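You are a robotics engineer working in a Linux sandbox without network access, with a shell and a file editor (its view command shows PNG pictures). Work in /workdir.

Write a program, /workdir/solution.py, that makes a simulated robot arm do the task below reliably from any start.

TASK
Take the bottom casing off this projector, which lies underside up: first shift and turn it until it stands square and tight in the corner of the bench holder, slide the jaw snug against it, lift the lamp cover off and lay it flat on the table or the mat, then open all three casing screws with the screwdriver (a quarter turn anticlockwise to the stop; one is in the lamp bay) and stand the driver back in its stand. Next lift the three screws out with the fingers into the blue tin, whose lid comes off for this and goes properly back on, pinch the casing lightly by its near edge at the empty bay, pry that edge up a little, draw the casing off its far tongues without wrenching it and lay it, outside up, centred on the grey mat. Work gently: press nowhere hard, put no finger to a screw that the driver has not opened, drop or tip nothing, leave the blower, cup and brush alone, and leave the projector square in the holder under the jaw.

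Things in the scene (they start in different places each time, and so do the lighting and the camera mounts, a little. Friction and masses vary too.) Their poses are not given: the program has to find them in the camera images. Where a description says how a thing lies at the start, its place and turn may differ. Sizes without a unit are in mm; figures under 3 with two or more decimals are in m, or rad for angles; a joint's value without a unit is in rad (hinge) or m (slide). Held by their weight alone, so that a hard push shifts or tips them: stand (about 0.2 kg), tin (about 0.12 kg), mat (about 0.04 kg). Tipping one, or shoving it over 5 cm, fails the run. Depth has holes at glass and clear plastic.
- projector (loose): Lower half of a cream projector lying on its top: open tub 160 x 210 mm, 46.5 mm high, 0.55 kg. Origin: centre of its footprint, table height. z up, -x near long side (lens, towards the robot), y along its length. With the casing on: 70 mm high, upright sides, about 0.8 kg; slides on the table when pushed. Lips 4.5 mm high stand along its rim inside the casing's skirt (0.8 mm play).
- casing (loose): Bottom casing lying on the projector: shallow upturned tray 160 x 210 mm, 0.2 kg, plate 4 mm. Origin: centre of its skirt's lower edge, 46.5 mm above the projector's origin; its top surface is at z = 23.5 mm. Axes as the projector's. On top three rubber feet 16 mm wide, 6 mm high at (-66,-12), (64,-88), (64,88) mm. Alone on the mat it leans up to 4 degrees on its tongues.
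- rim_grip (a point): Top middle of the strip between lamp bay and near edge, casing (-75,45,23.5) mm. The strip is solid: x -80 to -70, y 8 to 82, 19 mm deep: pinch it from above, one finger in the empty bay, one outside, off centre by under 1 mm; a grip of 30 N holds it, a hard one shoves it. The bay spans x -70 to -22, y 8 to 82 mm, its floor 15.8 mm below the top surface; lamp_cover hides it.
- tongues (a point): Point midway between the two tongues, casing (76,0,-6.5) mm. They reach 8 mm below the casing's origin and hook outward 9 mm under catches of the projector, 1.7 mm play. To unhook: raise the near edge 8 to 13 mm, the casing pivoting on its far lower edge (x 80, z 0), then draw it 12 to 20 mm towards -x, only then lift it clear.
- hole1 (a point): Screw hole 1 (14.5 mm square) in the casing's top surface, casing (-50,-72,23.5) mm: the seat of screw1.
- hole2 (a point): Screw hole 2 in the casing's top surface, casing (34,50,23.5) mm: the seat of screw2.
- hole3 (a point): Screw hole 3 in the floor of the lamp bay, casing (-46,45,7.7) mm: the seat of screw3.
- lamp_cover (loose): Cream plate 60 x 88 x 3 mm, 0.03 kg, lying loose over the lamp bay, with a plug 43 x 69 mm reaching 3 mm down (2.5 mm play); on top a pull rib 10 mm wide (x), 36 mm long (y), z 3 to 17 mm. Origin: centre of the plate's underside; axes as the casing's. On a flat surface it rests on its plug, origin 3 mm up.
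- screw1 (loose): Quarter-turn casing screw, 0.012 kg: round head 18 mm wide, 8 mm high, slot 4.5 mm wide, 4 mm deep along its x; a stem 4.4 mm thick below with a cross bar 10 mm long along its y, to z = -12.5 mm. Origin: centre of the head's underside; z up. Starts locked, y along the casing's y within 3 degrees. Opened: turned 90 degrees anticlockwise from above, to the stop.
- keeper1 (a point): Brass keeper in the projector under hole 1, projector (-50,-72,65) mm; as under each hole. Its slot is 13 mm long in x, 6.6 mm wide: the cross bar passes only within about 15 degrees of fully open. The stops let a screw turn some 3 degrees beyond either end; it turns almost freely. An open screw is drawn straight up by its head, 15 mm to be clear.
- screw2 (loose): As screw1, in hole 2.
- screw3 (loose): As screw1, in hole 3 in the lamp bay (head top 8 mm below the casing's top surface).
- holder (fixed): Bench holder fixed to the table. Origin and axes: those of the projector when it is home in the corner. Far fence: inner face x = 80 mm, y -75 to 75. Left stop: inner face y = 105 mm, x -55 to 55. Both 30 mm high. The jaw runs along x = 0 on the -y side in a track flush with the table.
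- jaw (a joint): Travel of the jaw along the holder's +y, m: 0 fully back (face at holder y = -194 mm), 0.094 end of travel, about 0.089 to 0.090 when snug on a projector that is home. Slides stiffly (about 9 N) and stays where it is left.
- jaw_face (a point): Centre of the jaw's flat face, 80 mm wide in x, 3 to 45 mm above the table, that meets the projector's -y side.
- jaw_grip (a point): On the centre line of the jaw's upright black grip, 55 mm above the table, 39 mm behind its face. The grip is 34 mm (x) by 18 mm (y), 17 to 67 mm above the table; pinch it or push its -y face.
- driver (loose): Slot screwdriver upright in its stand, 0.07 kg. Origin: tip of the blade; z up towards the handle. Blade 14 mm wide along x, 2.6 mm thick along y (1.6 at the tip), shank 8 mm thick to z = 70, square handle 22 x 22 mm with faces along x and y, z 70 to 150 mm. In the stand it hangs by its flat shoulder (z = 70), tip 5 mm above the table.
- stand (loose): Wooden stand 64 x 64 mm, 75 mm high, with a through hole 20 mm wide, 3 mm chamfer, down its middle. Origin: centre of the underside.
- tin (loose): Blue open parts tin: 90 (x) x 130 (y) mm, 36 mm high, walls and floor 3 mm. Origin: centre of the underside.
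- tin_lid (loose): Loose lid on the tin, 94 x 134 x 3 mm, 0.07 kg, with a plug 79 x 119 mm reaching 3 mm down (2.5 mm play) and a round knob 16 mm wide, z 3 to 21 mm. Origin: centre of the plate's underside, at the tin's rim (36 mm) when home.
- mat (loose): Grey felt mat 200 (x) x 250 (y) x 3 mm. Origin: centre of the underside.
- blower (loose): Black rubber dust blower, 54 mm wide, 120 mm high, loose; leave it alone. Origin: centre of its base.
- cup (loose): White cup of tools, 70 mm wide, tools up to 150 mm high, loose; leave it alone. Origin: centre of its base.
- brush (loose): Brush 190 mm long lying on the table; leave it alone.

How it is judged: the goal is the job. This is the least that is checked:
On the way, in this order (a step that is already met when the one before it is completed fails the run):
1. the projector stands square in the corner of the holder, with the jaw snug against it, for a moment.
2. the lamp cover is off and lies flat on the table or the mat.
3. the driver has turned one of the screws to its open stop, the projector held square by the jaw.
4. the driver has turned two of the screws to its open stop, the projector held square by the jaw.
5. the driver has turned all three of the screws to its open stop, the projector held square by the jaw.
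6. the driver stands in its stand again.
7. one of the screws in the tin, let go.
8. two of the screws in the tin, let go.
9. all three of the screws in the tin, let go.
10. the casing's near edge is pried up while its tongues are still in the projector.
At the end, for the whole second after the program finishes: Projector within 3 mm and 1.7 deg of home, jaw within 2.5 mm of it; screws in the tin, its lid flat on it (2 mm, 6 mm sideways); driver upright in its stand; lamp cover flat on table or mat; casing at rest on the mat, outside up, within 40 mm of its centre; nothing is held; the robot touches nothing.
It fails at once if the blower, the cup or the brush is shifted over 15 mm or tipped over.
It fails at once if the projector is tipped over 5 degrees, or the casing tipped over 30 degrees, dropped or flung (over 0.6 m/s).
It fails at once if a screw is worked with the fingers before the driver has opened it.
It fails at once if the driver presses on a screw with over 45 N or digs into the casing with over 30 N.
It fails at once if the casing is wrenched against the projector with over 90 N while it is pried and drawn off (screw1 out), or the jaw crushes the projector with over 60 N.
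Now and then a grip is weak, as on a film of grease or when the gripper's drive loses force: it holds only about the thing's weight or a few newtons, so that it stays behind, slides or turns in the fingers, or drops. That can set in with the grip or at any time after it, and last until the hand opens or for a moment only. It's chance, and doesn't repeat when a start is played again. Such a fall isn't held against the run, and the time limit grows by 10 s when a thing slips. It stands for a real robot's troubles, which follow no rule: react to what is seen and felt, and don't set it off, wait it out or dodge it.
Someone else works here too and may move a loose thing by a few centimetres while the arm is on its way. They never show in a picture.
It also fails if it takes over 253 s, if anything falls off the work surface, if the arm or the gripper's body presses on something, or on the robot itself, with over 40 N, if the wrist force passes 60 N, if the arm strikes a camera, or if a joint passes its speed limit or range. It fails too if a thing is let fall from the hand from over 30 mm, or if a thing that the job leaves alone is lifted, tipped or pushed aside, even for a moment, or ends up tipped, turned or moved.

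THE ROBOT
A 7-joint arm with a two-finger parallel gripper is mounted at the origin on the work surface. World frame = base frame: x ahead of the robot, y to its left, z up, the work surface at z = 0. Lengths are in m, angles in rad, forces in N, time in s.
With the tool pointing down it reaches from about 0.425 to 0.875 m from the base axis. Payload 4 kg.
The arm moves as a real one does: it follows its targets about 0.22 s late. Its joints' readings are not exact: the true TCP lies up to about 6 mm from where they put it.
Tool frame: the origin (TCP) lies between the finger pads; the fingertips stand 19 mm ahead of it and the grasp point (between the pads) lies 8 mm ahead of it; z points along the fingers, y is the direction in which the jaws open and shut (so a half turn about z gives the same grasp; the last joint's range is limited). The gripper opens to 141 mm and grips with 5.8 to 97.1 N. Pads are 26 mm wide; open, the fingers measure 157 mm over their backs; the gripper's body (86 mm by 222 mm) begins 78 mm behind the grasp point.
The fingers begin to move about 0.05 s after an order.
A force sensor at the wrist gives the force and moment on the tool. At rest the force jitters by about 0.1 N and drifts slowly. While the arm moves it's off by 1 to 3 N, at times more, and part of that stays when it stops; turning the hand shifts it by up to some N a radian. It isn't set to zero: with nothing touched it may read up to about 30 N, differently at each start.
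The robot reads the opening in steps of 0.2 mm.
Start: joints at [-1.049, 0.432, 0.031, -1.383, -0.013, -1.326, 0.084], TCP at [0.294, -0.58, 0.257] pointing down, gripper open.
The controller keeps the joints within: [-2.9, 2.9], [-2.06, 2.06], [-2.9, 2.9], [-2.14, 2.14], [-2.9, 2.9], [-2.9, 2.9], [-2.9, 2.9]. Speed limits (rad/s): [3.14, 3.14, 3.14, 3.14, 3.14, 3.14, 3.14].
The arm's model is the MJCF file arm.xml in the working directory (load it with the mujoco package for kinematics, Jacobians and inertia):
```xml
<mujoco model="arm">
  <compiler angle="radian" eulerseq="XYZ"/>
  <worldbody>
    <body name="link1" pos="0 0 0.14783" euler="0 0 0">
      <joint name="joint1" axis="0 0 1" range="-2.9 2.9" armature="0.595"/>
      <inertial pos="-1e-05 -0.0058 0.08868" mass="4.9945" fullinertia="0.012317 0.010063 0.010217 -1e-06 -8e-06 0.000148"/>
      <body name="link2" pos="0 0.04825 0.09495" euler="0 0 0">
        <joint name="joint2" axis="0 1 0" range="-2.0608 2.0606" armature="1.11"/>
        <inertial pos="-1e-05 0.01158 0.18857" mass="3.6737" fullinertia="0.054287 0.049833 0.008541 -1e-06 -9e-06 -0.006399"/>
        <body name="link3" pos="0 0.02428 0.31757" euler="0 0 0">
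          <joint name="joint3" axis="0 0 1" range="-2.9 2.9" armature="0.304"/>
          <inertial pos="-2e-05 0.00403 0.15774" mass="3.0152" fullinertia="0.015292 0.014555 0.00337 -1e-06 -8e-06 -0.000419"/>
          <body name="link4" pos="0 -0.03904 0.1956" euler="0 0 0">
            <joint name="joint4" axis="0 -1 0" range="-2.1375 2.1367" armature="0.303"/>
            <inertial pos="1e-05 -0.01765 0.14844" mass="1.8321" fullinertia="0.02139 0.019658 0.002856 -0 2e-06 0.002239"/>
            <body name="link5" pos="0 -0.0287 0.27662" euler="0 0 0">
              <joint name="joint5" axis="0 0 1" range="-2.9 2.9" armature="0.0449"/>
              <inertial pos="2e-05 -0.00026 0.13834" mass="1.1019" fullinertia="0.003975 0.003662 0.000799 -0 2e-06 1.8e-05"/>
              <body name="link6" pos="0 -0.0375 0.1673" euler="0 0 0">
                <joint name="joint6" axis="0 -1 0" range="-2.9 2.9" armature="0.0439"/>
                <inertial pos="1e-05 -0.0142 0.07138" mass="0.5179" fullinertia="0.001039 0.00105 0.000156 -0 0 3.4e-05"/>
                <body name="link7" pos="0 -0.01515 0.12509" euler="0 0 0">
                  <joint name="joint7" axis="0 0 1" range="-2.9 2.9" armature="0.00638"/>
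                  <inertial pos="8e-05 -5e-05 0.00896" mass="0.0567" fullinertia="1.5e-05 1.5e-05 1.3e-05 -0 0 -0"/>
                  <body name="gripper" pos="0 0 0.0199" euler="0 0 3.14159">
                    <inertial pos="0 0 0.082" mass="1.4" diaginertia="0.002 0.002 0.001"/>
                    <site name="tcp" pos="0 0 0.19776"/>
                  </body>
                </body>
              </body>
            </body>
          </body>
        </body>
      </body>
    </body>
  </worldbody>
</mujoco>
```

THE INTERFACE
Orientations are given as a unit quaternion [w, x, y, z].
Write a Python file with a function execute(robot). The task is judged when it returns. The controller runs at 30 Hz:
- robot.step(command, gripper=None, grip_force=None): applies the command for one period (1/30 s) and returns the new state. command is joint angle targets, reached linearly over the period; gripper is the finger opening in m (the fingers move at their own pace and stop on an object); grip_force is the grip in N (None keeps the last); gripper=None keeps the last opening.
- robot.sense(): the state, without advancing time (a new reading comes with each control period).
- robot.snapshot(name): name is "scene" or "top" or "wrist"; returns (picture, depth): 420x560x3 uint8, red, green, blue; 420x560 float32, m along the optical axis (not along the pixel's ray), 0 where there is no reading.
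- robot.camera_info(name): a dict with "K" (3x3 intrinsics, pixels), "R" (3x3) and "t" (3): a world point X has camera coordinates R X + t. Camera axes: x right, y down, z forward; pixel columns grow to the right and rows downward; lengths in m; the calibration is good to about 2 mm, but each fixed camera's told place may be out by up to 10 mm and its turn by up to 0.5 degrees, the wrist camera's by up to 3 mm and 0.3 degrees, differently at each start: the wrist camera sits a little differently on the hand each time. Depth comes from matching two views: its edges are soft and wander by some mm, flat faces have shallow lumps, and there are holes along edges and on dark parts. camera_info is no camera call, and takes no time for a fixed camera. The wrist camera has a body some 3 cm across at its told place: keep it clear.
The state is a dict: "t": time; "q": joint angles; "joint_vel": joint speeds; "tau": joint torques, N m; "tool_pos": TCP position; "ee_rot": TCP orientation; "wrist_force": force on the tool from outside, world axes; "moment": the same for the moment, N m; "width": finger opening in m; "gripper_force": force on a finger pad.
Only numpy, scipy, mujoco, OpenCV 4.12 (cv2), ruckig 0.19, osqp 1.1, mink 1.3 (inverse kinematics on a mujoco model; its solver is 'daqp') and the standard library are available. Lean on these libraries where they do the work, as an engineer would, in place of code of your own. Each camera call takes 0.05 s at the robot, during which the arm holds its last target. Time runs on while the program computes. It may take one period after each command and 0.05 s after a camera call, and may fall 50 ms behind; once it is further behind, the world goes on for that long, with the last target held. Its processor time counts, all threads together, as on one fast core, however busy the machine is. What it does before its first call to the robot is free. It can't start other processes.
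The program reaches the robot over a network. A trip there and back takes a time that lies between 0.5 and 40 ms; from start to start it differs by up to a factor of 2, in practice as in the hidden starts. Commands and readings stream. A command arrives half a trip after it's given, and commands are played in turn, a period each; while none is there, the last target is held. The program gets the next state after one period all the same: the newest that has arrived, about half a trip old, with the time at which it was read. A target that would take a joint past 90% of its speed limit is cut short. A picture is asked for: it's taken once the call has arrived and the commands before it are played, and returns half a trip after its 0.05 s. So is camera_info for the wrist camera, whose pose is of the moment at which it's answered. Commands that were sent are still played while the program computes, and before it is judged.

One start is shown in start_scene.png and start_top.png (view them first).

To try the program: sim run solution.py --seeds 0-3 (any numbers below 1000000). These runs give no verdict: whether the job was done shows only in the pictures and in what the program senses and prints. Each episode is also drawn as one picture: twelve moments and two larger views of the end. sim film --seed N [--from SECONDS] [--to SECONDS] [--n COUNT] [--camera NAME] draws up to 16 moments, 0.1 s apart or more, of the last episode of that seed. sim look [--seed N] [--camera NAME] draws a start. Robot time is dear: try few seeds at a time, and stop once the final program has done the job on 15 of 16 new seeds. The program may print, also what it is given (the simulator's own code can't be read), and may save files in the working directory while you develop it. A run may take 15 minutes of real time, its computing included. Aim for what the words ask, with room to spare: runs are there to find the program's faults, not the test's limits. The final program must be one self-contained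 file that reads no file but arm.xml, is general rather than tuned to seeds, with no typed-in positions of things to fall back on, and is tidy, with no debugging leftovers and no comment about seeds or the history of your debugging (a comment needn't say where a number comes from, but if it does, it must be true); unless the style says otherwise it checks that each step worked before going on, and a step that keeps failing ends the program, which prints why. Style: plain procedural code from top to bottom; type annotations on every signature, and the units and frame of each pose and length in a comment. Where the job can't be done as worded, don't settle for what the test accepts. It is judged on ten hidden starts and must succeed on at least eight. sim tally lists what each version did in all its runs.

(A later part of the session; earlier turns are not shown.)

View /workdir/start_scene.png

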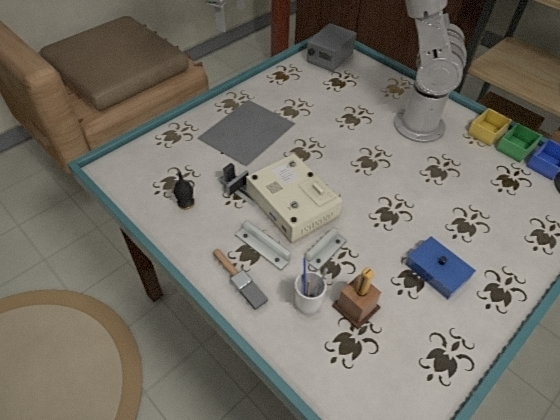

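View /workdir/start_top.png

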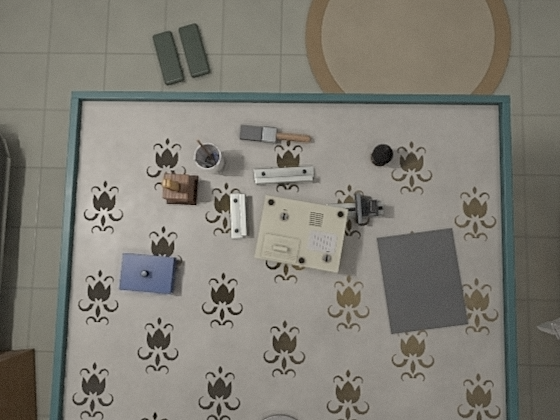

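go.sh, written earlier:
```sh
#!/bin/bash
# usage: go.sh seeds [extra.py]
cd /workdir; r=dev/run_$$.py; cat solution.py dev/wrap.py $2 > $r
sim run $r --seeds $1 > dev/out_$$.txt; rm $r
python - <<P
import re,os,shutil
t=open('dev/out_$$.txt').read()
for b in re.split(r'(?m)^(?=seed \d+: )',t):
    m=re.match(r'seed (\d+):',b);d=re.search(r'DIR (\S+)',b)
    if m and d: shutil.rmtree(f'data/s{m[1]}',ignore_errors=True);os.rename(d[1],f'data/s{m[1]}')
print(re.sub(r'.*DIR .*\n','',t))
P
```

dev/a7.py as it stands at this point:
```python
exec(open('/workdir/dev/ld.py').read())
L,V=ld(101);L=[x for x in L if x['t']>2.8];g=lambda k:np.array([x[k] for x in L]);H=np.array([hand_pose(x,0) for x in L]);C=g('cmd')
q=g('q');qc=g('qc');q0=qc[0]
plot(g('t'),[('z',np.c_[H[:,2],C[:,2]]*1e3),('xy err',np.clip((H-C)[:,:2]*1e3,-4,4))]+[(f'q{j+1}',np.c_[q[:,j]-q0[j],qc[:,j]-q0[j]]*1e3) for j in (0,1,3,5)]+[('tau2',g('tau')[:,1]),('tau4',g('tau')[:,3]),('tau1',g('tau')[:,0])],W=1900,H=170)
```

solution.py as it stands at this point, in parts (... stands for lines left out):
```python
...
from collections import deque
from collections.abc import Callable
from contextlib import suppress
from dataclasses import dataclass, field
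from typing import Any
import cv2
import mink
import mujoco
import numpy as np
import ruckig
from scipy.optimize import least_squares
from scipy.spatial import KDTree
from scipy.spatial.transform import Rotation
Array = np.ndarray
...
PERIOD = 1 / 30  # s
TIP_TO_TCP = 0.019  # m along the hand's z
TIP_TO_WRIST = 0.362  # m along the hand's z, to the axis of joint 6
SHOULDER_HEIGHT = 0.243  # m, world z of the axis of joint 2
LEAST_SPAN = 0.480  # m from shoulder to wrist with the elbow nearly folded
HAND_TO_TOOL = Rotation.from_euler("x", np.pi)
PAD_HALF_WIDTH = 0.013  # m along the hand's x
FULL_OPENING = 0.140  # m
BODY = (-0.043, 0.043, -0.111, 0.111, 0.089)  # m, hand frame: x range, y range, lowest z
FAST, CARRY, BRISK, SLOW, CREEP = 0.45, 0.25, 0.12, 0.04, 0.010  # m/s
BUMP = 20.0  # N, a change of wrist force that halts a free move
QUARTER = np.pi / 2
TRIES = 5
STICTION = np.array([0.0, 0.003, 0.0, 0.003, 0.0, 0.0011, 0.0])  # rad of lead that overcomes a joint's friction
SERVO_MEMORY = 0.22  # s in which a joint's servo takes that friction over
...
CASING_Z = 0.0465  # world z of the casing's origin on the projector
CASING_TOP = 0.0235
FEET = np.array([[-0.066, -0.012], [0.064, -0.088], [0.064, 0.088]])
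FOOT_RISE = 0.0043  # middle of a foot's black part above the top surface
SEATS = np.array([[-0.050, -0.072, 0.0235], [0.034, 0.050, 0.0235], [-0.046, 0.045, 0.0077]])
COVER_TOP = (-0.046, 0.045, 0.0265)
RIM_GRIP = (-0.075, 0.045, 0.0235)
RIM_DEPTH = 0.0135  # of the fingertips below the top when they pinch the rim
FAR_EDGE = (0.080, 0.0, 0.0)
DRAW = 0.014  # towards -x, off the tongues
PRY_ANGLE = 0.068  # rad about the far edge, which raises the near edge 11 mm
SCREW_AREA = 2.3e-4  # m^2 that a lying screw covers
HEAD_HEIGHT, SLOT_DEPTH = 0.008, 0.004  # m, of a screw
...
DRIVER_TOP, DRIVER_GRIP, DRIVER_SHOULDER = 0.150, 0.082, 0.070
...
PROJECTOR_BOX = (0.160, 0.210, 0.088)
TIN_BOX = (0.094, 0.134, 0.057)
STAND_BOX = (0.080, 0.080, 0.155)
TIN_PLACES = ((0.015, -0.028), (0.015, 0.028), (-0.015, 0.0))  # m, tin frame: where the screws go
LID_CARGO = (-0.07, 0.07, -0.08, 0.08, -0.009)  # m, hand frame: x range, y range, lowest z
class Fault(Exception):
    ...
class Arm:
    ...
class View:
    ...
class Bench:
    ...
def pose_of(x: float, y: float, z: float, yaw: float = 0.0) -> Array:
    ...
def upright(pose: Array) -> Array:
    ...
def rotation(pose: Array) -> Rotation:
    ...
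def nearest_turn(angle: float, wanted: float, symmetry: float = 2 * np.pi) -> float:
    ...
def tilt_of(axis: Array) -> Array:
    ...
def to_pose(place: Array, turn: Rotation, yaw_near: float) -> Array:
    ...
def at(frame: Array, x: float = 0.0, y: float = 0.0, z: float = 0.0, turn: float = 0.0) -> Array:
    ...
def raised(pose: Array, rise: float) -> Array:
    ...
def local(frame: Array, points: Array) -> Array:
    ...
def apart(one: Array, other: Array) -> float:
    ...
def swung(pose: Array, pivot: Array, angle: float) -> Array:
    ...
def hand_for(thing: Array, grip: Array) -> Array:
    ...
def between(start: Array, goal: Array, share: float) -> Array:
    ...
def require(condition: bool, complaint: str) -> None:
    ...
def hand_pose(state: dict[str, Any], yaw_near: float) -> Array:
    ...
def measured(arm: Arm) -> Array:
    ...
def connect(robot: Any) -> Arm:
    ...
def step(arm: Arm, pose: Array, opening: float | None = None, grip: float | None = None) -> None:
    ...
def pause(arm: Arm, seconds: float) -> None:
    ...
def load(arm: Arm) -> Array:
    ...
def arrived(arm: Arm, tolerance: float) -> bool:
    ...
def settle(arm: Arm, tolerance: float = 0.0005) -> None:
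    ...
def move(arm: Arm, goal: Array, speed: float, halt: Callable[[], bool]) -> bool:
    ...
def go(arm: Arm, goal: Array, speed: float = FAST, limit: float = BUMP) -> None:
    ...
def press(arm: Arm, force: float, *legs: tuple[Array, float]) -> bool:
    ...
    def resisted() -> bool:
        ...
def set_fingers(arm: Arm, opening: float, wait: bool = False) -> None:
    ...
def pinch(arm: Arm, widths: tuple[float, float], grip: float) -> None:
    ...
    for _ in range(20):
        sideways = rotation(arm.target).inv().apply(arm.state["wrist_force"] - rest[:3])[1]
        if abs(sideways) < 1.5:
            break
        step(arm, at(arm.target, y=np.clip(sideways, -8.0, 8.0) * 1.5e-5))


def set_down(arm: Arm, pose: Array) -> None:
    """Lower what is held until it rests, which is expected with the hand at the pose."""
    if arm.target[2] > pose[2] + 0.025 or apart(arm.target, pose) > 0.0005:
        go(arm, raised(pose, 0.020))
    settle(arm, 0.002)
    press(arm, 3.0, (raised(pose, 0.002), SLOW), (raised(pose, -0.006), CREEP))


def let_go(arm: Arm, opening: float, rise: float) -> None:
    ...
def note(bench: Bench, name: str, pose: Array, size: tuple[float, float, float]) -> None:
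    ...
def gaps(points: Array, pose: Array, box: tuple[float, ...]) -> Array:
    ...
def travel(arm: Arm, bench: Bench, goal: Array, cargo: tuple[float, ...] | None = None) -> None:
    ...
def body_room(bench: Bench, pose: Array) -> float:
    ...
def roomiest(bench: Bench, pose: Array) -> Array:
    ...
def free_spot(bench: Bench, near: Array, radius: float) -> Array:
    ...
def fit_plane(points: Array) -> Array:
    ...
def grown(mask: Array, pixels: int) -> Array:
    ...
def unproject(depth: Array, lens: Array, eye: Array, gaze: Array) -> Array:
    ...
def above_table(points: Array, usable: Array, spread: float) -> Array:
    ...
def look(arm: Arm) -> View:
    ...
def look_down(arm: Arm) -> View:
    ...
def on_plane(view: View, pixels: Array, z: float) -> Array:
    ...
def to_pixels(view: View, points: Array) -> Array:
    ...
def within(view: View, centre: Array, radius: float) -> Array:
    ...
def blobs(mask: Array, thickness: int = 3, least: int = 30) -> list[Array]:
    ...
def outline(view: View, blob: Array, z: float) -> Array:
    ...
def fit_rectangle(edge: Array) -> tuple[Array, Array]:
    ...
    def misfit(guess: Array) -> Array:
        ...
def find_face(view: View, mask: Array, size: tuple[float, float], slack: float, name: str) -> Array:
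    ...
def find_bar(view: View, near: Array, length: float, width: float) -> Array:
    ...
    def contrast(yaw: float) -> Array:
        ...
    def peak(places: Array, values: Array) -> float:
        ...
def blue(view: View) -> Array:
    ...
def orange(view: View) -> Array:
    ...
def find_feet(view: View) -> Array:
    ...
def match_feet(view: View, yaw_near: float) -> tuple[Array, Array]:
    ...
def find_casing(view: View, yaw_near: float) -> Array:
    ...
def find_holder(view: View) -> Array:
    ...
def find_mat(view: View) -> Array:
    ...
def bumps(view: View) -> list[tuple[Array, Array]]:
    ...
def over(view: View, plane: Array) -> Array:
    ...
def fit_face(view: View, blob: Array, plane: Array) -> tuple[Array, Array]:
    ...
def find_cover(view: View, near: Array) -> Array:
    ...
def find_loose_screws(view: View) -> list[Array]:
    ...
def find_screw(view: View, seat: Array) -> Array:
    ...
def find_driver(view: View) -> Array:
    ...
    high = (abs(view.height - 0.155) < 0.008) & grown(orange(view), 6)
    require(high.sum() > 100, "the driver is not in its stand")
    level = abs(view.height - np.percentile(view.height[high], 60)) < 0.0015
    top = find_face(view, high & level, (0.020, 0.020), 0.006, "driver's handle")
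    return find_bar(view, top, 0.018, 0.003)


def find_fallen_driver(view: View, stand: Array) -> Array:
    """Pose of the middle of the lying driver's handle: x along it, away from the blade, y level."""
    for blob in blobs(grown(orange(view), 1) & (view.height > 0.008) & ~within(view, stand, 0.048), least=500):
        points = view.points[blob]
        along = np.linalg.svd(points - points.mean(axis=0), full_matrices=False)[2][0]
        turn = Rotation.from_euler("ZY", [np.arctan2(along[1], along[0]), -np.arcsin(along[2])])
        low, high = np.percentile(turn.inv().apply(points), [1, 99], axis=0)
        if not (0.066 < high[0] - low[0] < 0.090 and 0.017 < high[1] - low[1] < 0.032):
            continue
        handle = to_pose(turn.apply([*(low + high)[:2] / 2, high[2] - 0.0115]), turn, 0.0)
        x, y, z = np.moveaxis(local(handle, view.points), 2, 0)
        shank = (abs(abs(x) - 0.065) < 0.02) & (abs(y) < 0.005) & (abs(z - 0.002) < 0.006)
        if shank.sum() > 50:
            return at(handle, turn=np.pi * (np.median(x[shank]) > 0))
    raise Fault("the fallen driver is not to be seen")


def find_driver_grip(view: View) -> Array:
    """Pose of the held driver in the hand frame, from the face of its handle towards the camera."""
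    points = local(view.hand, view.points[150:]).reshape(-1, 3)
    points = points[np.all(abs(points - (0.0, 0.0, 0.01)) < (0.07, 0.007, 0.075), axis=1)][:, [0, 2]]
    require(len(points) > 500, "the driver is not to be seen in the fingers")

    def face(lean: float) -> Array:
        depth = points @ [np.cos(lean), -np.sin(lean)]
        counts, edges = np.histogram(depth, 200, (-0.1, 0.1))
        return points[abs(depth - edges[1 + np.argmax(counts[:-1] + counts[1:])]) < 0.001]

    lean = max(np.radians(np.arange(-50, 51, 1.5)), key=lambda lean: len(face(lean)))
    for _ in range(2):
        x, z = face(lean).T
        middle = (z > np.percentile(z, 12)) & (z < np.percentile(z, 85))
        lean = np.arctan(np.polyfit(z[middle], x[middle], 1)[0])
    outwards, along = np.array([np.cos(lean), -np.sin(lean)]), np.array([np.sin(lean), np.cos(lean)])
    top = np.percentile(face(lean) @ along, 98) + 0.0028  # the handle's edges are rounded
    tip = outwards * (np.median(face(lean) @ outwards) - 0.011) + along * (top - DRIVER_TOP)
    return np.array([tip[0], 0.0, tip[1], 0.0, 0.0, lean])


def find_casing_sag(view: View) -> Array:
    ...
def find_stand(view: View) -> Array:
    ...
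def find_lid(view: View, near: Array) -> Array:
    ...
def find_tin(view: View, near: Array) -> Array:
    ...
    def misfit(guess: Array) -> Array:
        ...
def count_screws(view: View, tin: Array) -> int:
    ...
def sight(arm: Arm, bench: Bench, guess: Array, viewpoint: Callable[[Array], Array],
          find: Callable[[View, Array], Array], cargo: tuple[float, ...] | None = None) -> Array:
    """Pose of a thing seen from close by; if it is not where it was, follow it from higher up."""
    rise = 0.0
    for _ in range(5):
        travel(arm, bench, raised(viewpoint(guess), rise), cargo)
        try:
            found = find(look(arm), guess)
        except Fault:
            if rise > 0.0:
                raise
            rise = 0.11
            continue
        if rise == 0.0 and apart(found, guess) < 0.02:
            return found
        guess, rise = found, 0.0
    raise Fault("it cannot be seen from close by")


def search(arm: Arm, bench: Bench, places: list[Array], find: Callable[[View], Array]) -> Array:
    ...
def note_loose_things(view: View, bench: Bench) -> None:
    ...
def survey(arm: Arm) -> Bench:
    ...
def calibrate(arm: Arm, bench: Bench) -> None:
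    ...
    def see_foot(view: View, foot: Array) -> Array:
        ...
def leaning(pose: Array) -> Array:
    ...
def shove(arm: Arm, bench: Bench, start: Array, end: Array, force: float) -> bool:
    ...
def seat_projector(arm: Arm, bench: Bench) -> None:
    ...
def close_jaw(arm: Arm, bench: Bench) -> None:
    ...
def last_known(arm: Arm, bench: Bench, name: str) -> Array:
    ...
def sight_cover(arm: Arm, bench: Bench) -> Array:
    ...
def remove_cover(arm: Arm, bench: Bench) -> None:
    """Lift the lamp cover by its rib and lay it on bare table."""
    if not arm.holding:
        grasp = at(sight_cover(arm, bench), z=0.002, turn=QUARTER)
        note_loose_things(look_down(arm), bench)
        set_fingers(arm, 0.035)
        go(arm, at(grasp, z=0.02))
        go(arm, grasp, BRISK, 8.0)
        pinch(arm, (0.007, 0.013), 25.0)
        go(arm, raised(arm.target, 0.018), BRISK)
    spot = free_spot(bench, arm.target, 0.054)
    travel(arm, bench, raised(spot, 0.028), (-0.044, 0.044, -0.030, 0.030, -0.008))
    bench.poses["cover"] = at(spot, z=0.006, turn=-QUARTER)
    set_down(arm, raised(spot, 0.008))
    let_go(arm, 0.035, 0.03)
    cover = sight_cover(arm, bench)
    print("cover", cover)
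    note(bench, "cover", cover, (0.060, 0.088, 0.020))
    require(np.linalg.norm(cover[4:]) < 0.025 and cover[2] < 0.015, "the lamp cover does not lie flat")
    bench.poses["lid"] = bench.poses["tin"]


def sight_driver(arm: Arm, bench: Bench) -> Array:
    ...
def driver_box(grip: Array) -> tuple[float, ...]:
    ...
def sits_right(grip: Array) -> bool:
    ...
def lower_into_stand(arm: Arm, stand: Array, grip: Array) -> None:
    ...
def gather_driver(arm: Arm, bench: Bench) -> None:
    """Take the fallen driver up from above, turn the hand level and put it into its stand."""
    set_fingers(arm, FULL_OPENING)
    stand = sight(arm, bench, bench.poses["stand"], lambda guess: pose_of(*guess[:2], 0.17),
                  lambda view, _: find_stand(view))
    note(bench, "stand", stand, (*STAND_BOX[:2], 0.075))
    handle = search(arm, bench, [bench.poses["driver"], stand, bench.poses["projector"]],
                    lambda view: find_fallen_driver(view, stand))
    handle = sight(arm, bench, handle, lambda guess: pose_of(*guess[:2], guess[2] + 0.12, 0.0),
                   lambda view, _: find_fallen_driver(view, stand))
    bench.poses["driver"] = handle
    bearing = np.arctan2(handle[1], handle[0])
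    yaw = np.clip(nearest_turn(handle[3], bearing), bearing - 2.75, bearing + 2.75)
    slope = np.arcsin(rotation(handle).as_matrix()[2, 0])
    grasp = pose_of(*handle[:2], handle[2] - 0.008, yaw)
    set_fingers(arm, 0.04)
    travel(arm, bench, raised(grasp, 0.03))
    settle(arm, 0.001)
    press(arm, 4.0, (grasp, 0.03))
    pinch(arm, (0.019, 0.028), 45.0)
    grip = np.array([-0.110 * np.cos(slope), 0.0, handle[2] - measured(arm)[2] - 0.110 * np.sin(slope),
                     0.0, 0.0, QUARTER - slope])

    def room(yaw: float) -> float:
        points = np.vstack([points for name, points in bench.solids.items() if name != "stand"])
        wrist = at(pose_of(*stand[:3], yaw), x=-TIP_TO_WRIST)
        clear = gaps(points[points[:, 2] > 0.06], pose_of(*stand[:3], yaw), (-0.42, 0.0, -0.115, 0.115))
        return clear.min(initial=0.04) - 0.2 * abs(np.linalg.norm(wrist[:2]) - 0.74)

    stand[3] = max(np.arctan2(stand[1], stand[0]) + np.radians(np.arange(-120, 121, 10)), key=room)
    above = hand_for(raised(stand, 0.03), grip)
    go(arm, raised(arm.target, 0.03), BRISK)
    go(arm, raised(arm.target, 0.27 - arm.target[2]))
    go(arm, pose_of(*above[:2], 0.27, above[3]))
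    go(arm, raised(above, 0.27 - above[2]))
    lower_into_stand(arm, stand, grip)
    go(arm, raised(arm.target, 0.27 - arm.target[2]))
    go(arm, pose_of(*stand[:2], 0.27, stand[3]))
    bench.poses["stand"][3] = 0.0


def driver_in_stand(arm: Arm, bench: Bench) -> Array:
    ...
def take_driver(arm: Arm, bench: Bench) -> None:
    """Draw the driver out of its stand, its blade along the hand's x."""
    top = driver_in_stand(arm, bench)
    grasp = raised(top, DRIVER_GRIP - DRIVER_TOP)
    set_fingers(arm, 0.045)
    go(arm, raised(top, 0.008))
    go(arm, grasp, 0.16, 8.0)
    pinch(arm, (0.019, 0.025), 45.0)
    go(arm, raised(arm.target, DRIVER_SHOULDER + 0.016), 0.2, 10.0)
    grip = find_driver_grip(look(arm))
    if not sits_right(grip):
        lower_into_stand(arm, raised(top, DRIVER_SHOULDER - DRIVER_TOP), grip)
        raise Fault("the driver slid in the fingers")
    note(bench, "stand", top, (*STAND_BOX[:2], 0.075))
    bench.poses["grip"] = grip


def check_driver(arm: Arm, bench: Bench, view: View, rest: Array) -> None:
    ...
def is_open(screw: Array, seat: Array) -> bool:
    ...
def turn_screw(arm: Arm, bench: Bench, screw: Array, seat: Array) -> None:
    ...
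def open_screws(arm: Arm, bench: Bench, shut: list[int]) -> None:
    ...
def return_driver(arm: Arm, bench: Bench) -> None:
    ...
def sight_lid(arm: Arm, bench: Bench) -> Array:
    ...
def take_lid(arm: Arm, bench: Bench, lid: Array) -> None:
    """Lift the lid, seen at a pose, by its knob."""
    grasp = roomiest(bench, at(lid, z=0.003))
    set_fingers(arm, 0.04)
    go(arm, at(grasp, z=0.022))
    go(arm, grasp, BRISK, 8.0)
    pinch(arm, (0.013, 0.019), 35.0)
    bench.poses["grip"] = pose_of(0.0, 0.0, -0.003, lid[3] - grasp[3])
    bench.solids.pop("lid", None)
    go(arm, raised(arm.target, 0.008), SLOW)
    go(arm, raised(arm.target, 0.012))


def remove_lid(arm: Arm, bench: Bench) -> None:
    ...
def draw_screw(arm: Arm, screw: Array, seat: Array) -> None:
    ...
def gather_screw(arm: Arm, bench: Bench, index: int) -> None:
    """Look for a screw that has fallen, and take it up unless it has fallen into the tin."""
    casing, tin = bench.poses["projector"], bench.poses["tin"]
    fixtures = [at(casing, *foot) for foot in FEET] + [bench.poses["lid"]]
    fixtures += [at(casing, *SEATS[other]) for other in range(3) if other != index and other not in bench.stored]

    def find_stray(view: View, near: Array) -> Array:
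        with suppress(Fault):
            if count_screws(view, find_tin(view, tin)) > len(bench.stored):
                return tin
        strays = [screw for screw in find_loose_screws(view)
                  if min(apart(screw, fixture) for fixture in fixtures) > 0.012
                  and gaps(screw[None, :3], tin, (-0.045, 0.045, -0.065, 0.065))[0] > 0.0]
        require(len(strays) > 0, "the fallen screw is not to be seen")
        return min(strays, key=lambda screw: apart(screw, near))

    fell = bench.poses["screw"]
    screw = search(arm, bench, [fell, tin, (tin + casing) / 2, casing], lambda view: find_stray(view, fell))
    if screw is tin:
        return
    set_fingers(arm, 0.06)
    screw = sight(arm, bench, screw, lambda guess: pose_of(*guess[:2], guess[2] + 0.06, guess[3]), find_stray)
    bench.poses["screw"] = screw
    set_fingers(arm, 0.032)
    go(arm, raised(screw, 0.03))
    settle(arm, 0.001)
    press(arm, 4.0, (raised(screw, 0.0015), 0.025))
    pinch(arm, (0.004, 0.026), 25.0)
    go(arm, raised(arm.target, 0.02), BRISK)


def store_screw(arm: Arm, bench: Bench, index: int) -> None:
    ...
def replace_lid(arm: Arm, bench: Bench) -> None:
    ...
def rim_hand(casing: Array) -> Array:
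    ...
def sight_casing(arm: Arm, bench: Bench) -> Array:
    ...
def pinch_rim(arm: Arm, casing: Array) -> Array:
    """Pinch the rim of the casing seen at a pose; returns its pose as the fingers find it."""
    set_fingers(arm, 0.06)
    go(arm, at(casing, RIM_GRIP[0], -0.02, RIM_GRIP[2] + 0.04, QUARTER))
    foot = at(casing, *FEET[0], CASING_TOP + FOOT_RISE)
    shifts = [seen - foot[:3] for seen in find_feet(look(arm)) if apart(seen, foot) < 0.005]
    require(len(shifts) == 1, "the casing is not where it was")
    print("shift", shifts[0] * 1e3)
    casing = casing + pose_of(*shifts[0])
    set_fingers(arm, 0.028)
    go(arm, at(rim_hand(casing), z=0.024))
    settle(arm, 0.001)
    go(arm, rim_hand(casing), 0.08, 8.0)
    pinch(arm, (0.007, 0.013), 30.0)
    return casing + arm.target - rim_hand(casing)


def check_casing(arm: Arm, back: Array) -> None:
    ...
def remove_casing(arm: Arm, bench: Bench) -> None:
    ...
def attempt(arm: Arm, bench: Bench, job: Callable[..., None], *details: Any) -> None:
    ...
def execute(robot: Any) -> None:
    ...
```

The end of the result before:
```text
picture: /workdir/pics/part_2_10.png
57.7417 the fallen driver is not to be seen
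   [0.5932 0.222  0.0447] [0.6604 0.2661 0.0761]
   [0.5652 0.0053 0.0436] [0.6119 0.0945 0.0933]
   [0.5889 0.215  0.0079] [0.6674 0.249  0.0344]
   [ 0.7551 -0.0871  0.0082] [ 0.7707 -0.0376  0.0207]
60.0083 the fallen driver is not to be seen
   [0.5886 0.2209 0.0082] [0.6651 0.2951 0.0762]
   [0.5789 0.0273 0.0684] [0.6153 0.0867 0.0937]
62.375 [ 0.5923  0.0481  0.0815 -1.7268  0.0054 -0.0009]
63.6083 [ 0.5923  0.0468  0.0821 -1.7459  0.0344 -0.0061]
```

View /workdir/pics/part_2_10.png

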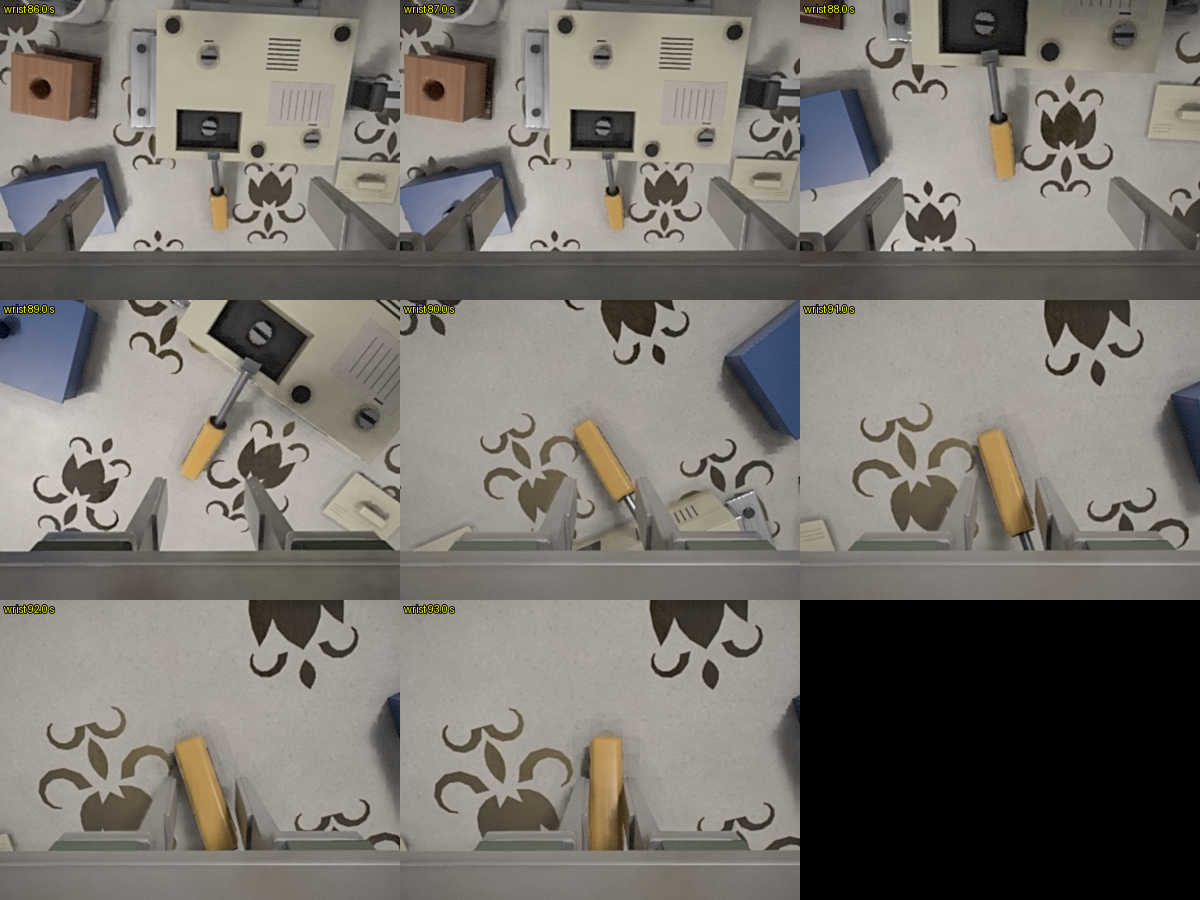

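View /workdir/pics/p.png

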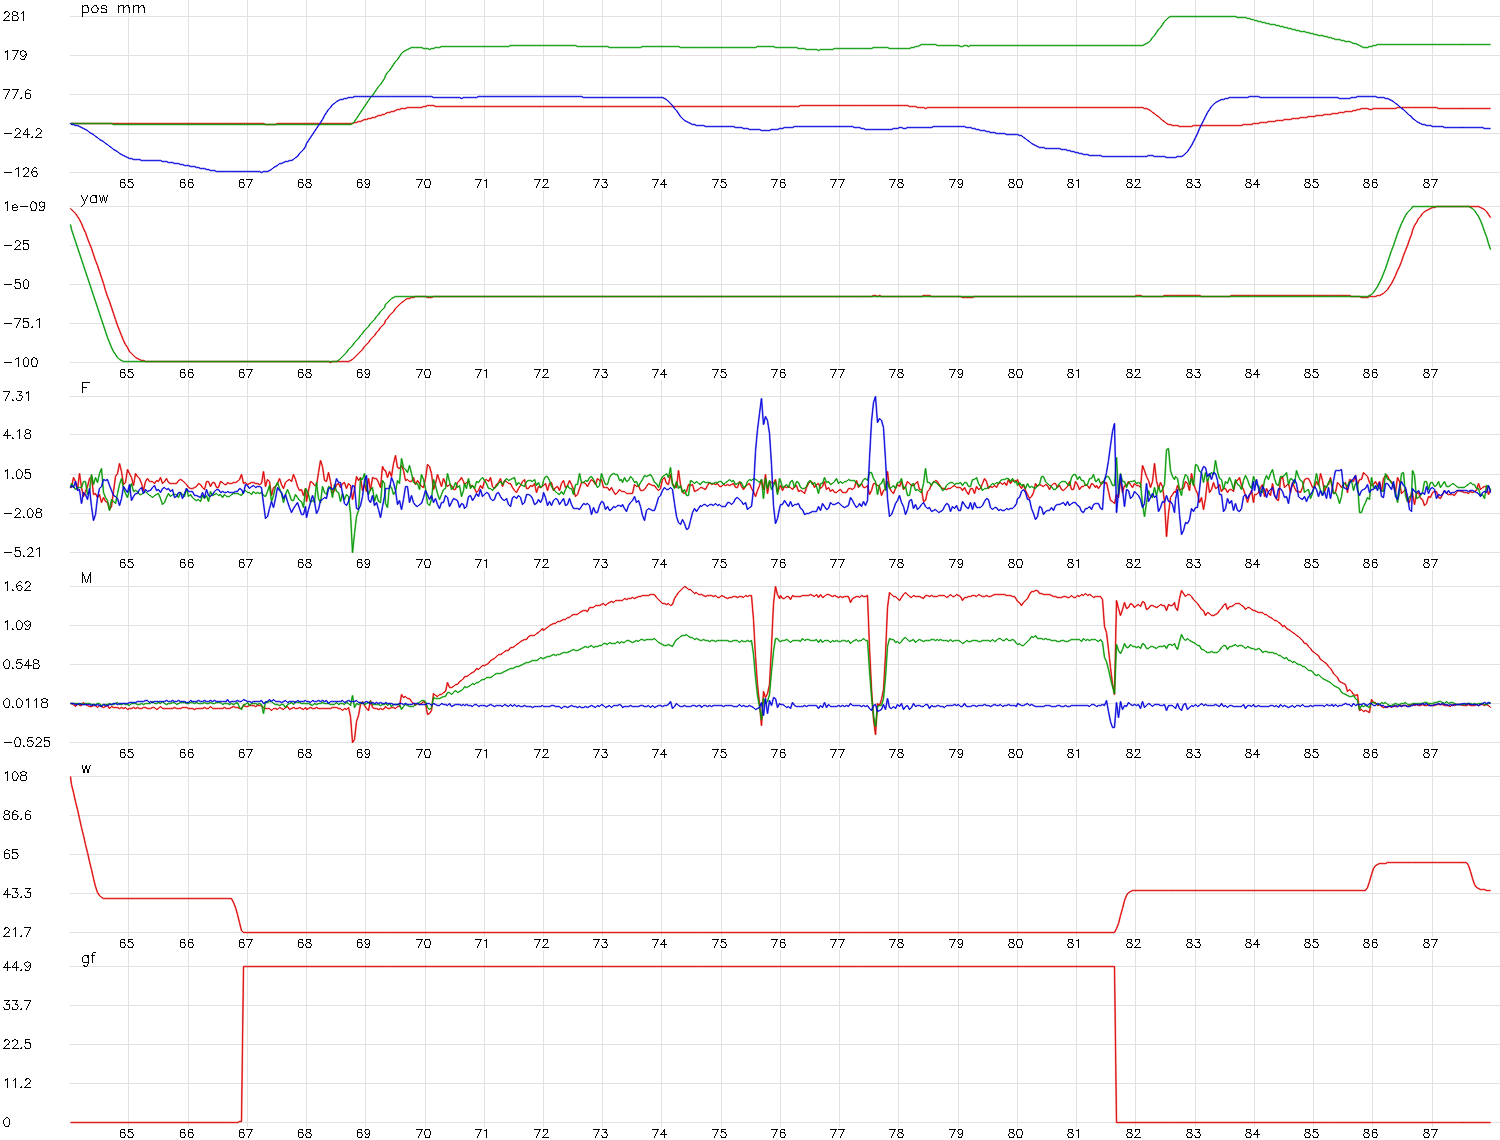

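```bash
cd /workdir; python - <<'E'
exec(open('/workdir/dev/ed.py').read())
cut('def find_fallen_driver','def find_driver_grip','''def find_fallen_driver(view: View, stand: Array) -> Array:
    """Pose of the middle of the lying driver's handle: x along it, away from the blade, y level."""
    def frame(along: Array) -> Rotation:
        return Rotation.from_euler("ZY", [np.arctan2(along[1], along[0]), -np.arctan2(along[2], np.hypot(*along[:2]))])

    inside = ~grown(~grown(orange(view), 4), 5)  # with the dark inlay, without the blurred edge
    for blob in blobs(inside & (view.height > 0.008) & ~within(view, stand, 0.048), least=400):
        points = view.points[blob]
        turn = frame(np.linalg.svd(points - points.mean(axis=0), full_matrices=False)[2][0])
        low, high = np.percentile(turn.inv().apply(points), [1, 99], axis=0)
        if not (0.064 < high[0] - low[0] < 0.090 and 0.015 < high[1] - low[1] < 0.032):
            continue
        middle = turn.apply([*(low + high)[:2] / 2, high[2] - 0.0115])
        x, y, z = np.moveaxis((view.points - middle) @ turn.as_matrix(), 2, 0)
        shank = (abs(abs(x) - 0.068) < 0.018) & (abs(y) < 0.007) & (abs(z - 0.003) < 0.006)
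        if shank.sum() > 50:
            shank &= np.sign(x) == np.sign(np.median(x[shank]))
            core = np.median(view.points[shank], axis=0) - turn.apply([0.0, 0.0, 0.0025])
            return to_pose(middle, frame(middle - core), 0.0)
    raise Fault("the fallen driver is not to be seen")


''')
rep('''
    def room(yaw''','''    go(arm, raised(arm.target, 0.03), BRISK)
    if slope < -0.1:  # held like this, standing it up would take the wrist down to the table
        spot = free_spot(bench, arm.target, 0.11)
        spot[3] = np.arctan2(spot[1], spot[0]) + QUARTER
        lying = hand_for(swung(at(spot, -0.110, 0.0, 0.011), at(spot, -0.110, 0.0, 0.011), QUARTER), grip)
        travel(arm, bench, raised(lying, 0.03), (-0.11, 0.04, -0.011, 0.011, -0.03))
        set_down(arm, lying)
        bench.poses["driver"] = spot
        let_go(arm, 0.04, 0.05)
        raise Fault("the driver lay with its blade up, and now lies flat")

    def room(yaw''')
rep('''    go(arm, raised(arm.target, 0.03), BRISK)
    go(arm, raised(arm.target, 0.27''','''    go(arm, raised(arm.target, 0.27''')
rep('''def set_down(''','''def reach_for(arm: Arm, grasp: Array, opening: float, clear: float) -> None:
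    """Bring the open fingers round a thing, along their length from a clear distance before it."""
    set_fingers(arm, opening)
    go(arm, at(grasp, z=clear))
    set_fingers(arm, opening, wait=True)
    settle(arm, 0.004)
    go(arm, grasp, BRISK, 8.0)


def set_down(''')
rep('''        set_fingers(arm, 0.035)
        go(arm, at(grasp, z=0.02))
        go(arm, grasp, BRISK, 8.0)
''','''        reach_for(arm, grasp, 0.035, 0.02)
''')
rep('''    grasp = raised(top, DRIVER_GRIP - DRIVER_TOP)
    set_fingers(arm, 0.045)
    go(arm, raised(top, 0.008))
    go(arm, grasp, 0.16, 8.0)
''','''    reach_for(arm, raised(top, DRIVER_GRIP - DRIVER_TOP), 0.045, DRIVER_TOP - DRIVER_GRIP + 0.008)
''')
rep('''    set_fingers(arm, 0.04)
    go(arm, at(grasp, z=0.022))
    go(arm, grasp, BRISK, 8.0)
''','''    reach_for(arm, grasp, 0.04, 0.022)
''')
rep('''    set_fingers(arm, 0.028)
    go(arm, at(rim_hand(casing), z=0.024))
    settle(arm, 0.001)
    go(arm, rim_hand(casing), 0.08, 8.0)
''','''    reach_for(arm, rim_hand(casing), 0.028, 0.026)
''')
rep('''    set_fingers(arm, 0.032)
    go(arm, raised(screw, 0.03))
''','''    set_fingers(arm, 0.032, wait=True)
    go(arm, raised(screw, 0.03))
''')
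rep('''    travel(arm, bench, raised(grasp, 0.03))
    settle''','''    travel(arm, bench, raised(grasp, 0.03))
    set_fingers(arm, 0.04, wait=True)
    settle''')
rep('''            rise = 0.11
''','''            rise = 0.11
            if not arm.holding:
                set_fingers(arm, FULL_OPENING)
''')
save()
exec(open('/workdir/dev/ld.py').read())
L,V=ld(7)
for v in V:
    if 57<v.t<64:
        try: print(v.t,find_fallen_driver(v,pose_of(0.62,0.245,0)))
        except Fault as e: print(v.t,e)
E
echo "_inject(('open_screws',0.2,2),('store_screw',0.13))" > dev/i1.py
echo "_inject(('remove_lid',0.06),('remove_casing',0.12),('store_screw',0.03))" > dev/i2.py
echo "_inject(('replace_lid',0.1),('return_driver',0.12))" > dev/i3.py
(dev/go.sh 11 dev/i1.py > dev/o1.txt 2>&1 &  dev/go.sh 8 dev/i2.py > dev/o2.txt 2>&1 & dev/go.sh 10 dev/i3.py > dev/o3.txt 2>&1 & wait); cat dev/o[123].txt | grep -v -E 'shove|calib|depth'
```

```text
57.7417 [ 0.5935  0.0475  0.0818 -1.7636 -0.0016  0.0003]
60.0083 the fallen driver is not to be seen
62.375 [ 0.5955  0.0469  0.0816 -1.7269  0.0006 -0.0001]
63.6083 [ 0.5958  0.047   0.0816 -1.7317  0.0016 -0.0003]
seed 11: ran (170.13 s, 0.94 s of it while the program computed)
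  peaks (forces smoothed over 0.04 s; joint_speed as a share of its limit): {'wrist_N': 24.73, 'joint_speed': 0.73}
  printed:
    [14.1] seat -36.2761 -54.5628 14.5484
    [27.3] seat 0.8109 1.2431 0.0641
    [44.3] cover [ 0.5587  0.4163  0.0059 -0.0945 -0.0021 -0.001 ]
    [52.5] INJECT ('open_screws', 0.2, 2)
    [57.0] open_screws: the driver slid in the fingers
    [107.6] pick 1 [-1.5495 -0.8881  8.3249] -86.5881
    [111.2] INJECT ('store_screw', 0.13)
    [115.0] store_screw: the screw slipped out of the fingers
    [119.9] pick 2 [-1.773  0.144  8.281] -87.9310
    [130.8] pick 0 [-3.0121 -0.2164  8.5095] 90.9744
    [147.4] tin [-0.0006  0.001   0.0001  0.0038  0.      0.    ]
    [149.6] lid on 0.0001
    [151.5] lid [-0.3705 -0.5789  3.0555] [0.0277 0.0946 0.0016]
    [153.8] casing [ 0.3102 -0.073   0.088 ] [ 0.0191 -0.2357 -0.201 ]
    [155.3] shift [-1.0825  1.6927 -0.0719]
    [159.2] sag [-0.0238 -0.7868 -0.3174]
    [161.3] sag [-0.1245  0.9813  0.0272]
    [165.7] casing down -0.0003
    [168.2] mat seen
    [168.2] casing [-0.0036  0.0045  0.004  -0.0213 -0.0577 -0.0155]
    [168.2] Done: the casing lies on the mat.
    [168.2] end
seed 11 drawn, picture: /workdir/pics/film_41_11.png
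1 run

seed 8: ran (198.32 s, 0.66 s of it while the program computed)
  peaks (forces smoothed over 0.04 s; joint_speed as a share of its limit): {'wrist_N': 24.27, 'joint_speed': 0.73}; upsets: ['mat was moved 16 mm at 39.8 s']
  printed:
    [14.0] seat -55.3467 -40.8118 -12.5540
    [26.9] seat 0.7662 1.7557 -0.0373
    [42.5] cover [ 0.4757 -0.2205  0.0061  0.0896 -0.0057 -0.0045]
    [92.3] remove_lid: it slipped out of the fingers
    [98.1] INJECT ('remove_lid', 0.06)
    [98.8] remove_lid: it slipped out of the fingers
    [111.8] pick 1 [-1.0493 -1.1772  7.8022] -87.6860
    [115.2] INJECT ('store_screw', 0.03)
    [116.3] store_screw: it slipped out of the fingers
    [134.2] pick 2 [-0.8129 -0.2064  7.8796] -87.1504
    [145.4] pick 0 [-2.1219 -0.2599  7.9675] -86.5629
    [158.0] replace_lid: it slipped out of the fingers
    [164.7] tin [-0.0007  0.0008  0.0001  0.0015  0.      0.    ]
    [167.4] lid on 0.0000
    [169.2] lid [-0.0832 -0.2907  3.0087] [0.0765 0.169  0.1073]
    [171.5] casing [ 0.9562 -0.4557 -0.2633] [-0.0017 -0.3846 -0.1777]
    [173.2] shift [-0.6759  1.5477  0.0681]
    [177.2] sag [ 0.2418 -0.3353 -0.408 ]
    [179.2] sag [0.253  1.4293 0.0628]
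    [180.8] INJECT ('remove_casing', 0.12)
    [181.8] remove_casing: it slipped out of the fingers
    [185.0] casing [ -77.2681 -184.2822  -13.9188] [-44.6491  12.417  -12.4587]
    [186.5] shift [0.2133 1.3643 2.0576]
    [189.7] sag [-0.0218  0.807   0.9061]
    [193.6] casing down -0.0004
    [196.6] mat seen
    [196.6] casing [-0.0044  0.0044  0.0042 -0.0137 -0.0597  0.0017]
    [196.6] Done: the casing lies on the mat.
    [196.6] end
seed 8 drawn, picture: /workdir/pics/film_42_8.png
1 run

seed 10: ran (186.77 s, 0.72 s of it while the program computed)
  peaks (forces smoothed over 0.04 s; joint_speed as a share of its limit): {'wrist_N': 23.31, 'joint_speed': 0.73}
  printed:
    [13.7] seat -64.5834 -32.5907 -2.5647
    [26.1] seat 0.5020 0.6463 -0.1305
    [42.5] cover [ 0.5161 -0.1369  0.0063 -0.0644 -0.0003 -0.0015]
    [77.3] INJECT ('return_driver', 0.12)
    [79.4] return_driver: it slipped out of the fingers
    [133.3] pick 1 [-1.5032 -1.1518  7.621 ] -86.5157
    [144.3] pick 2 [-1.1405  0.5846  7.7036] -85.9316
    [155.7] pick 0 [-2.1975 -0.1143  7.7907] -88.6303
    [168.6] INJECT ('replace_lid', 0.1)
    [171.1] replace_lid: the tin is only partly to be seen
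    [174.2] replace_lid: the lid is not to be seen
    [177.6] replace_lid: the lid is not to be seen
    [181.1] replace_lid: the lid is not to be seen
    [184.5] replace_lid: the lid is not to be seen
    [185.1] Stopped: replace_lid failed 5 times.
    [185.1] end
seed 10 drawn, picture: /workdir/pics/film_43_10.png
1 run
```

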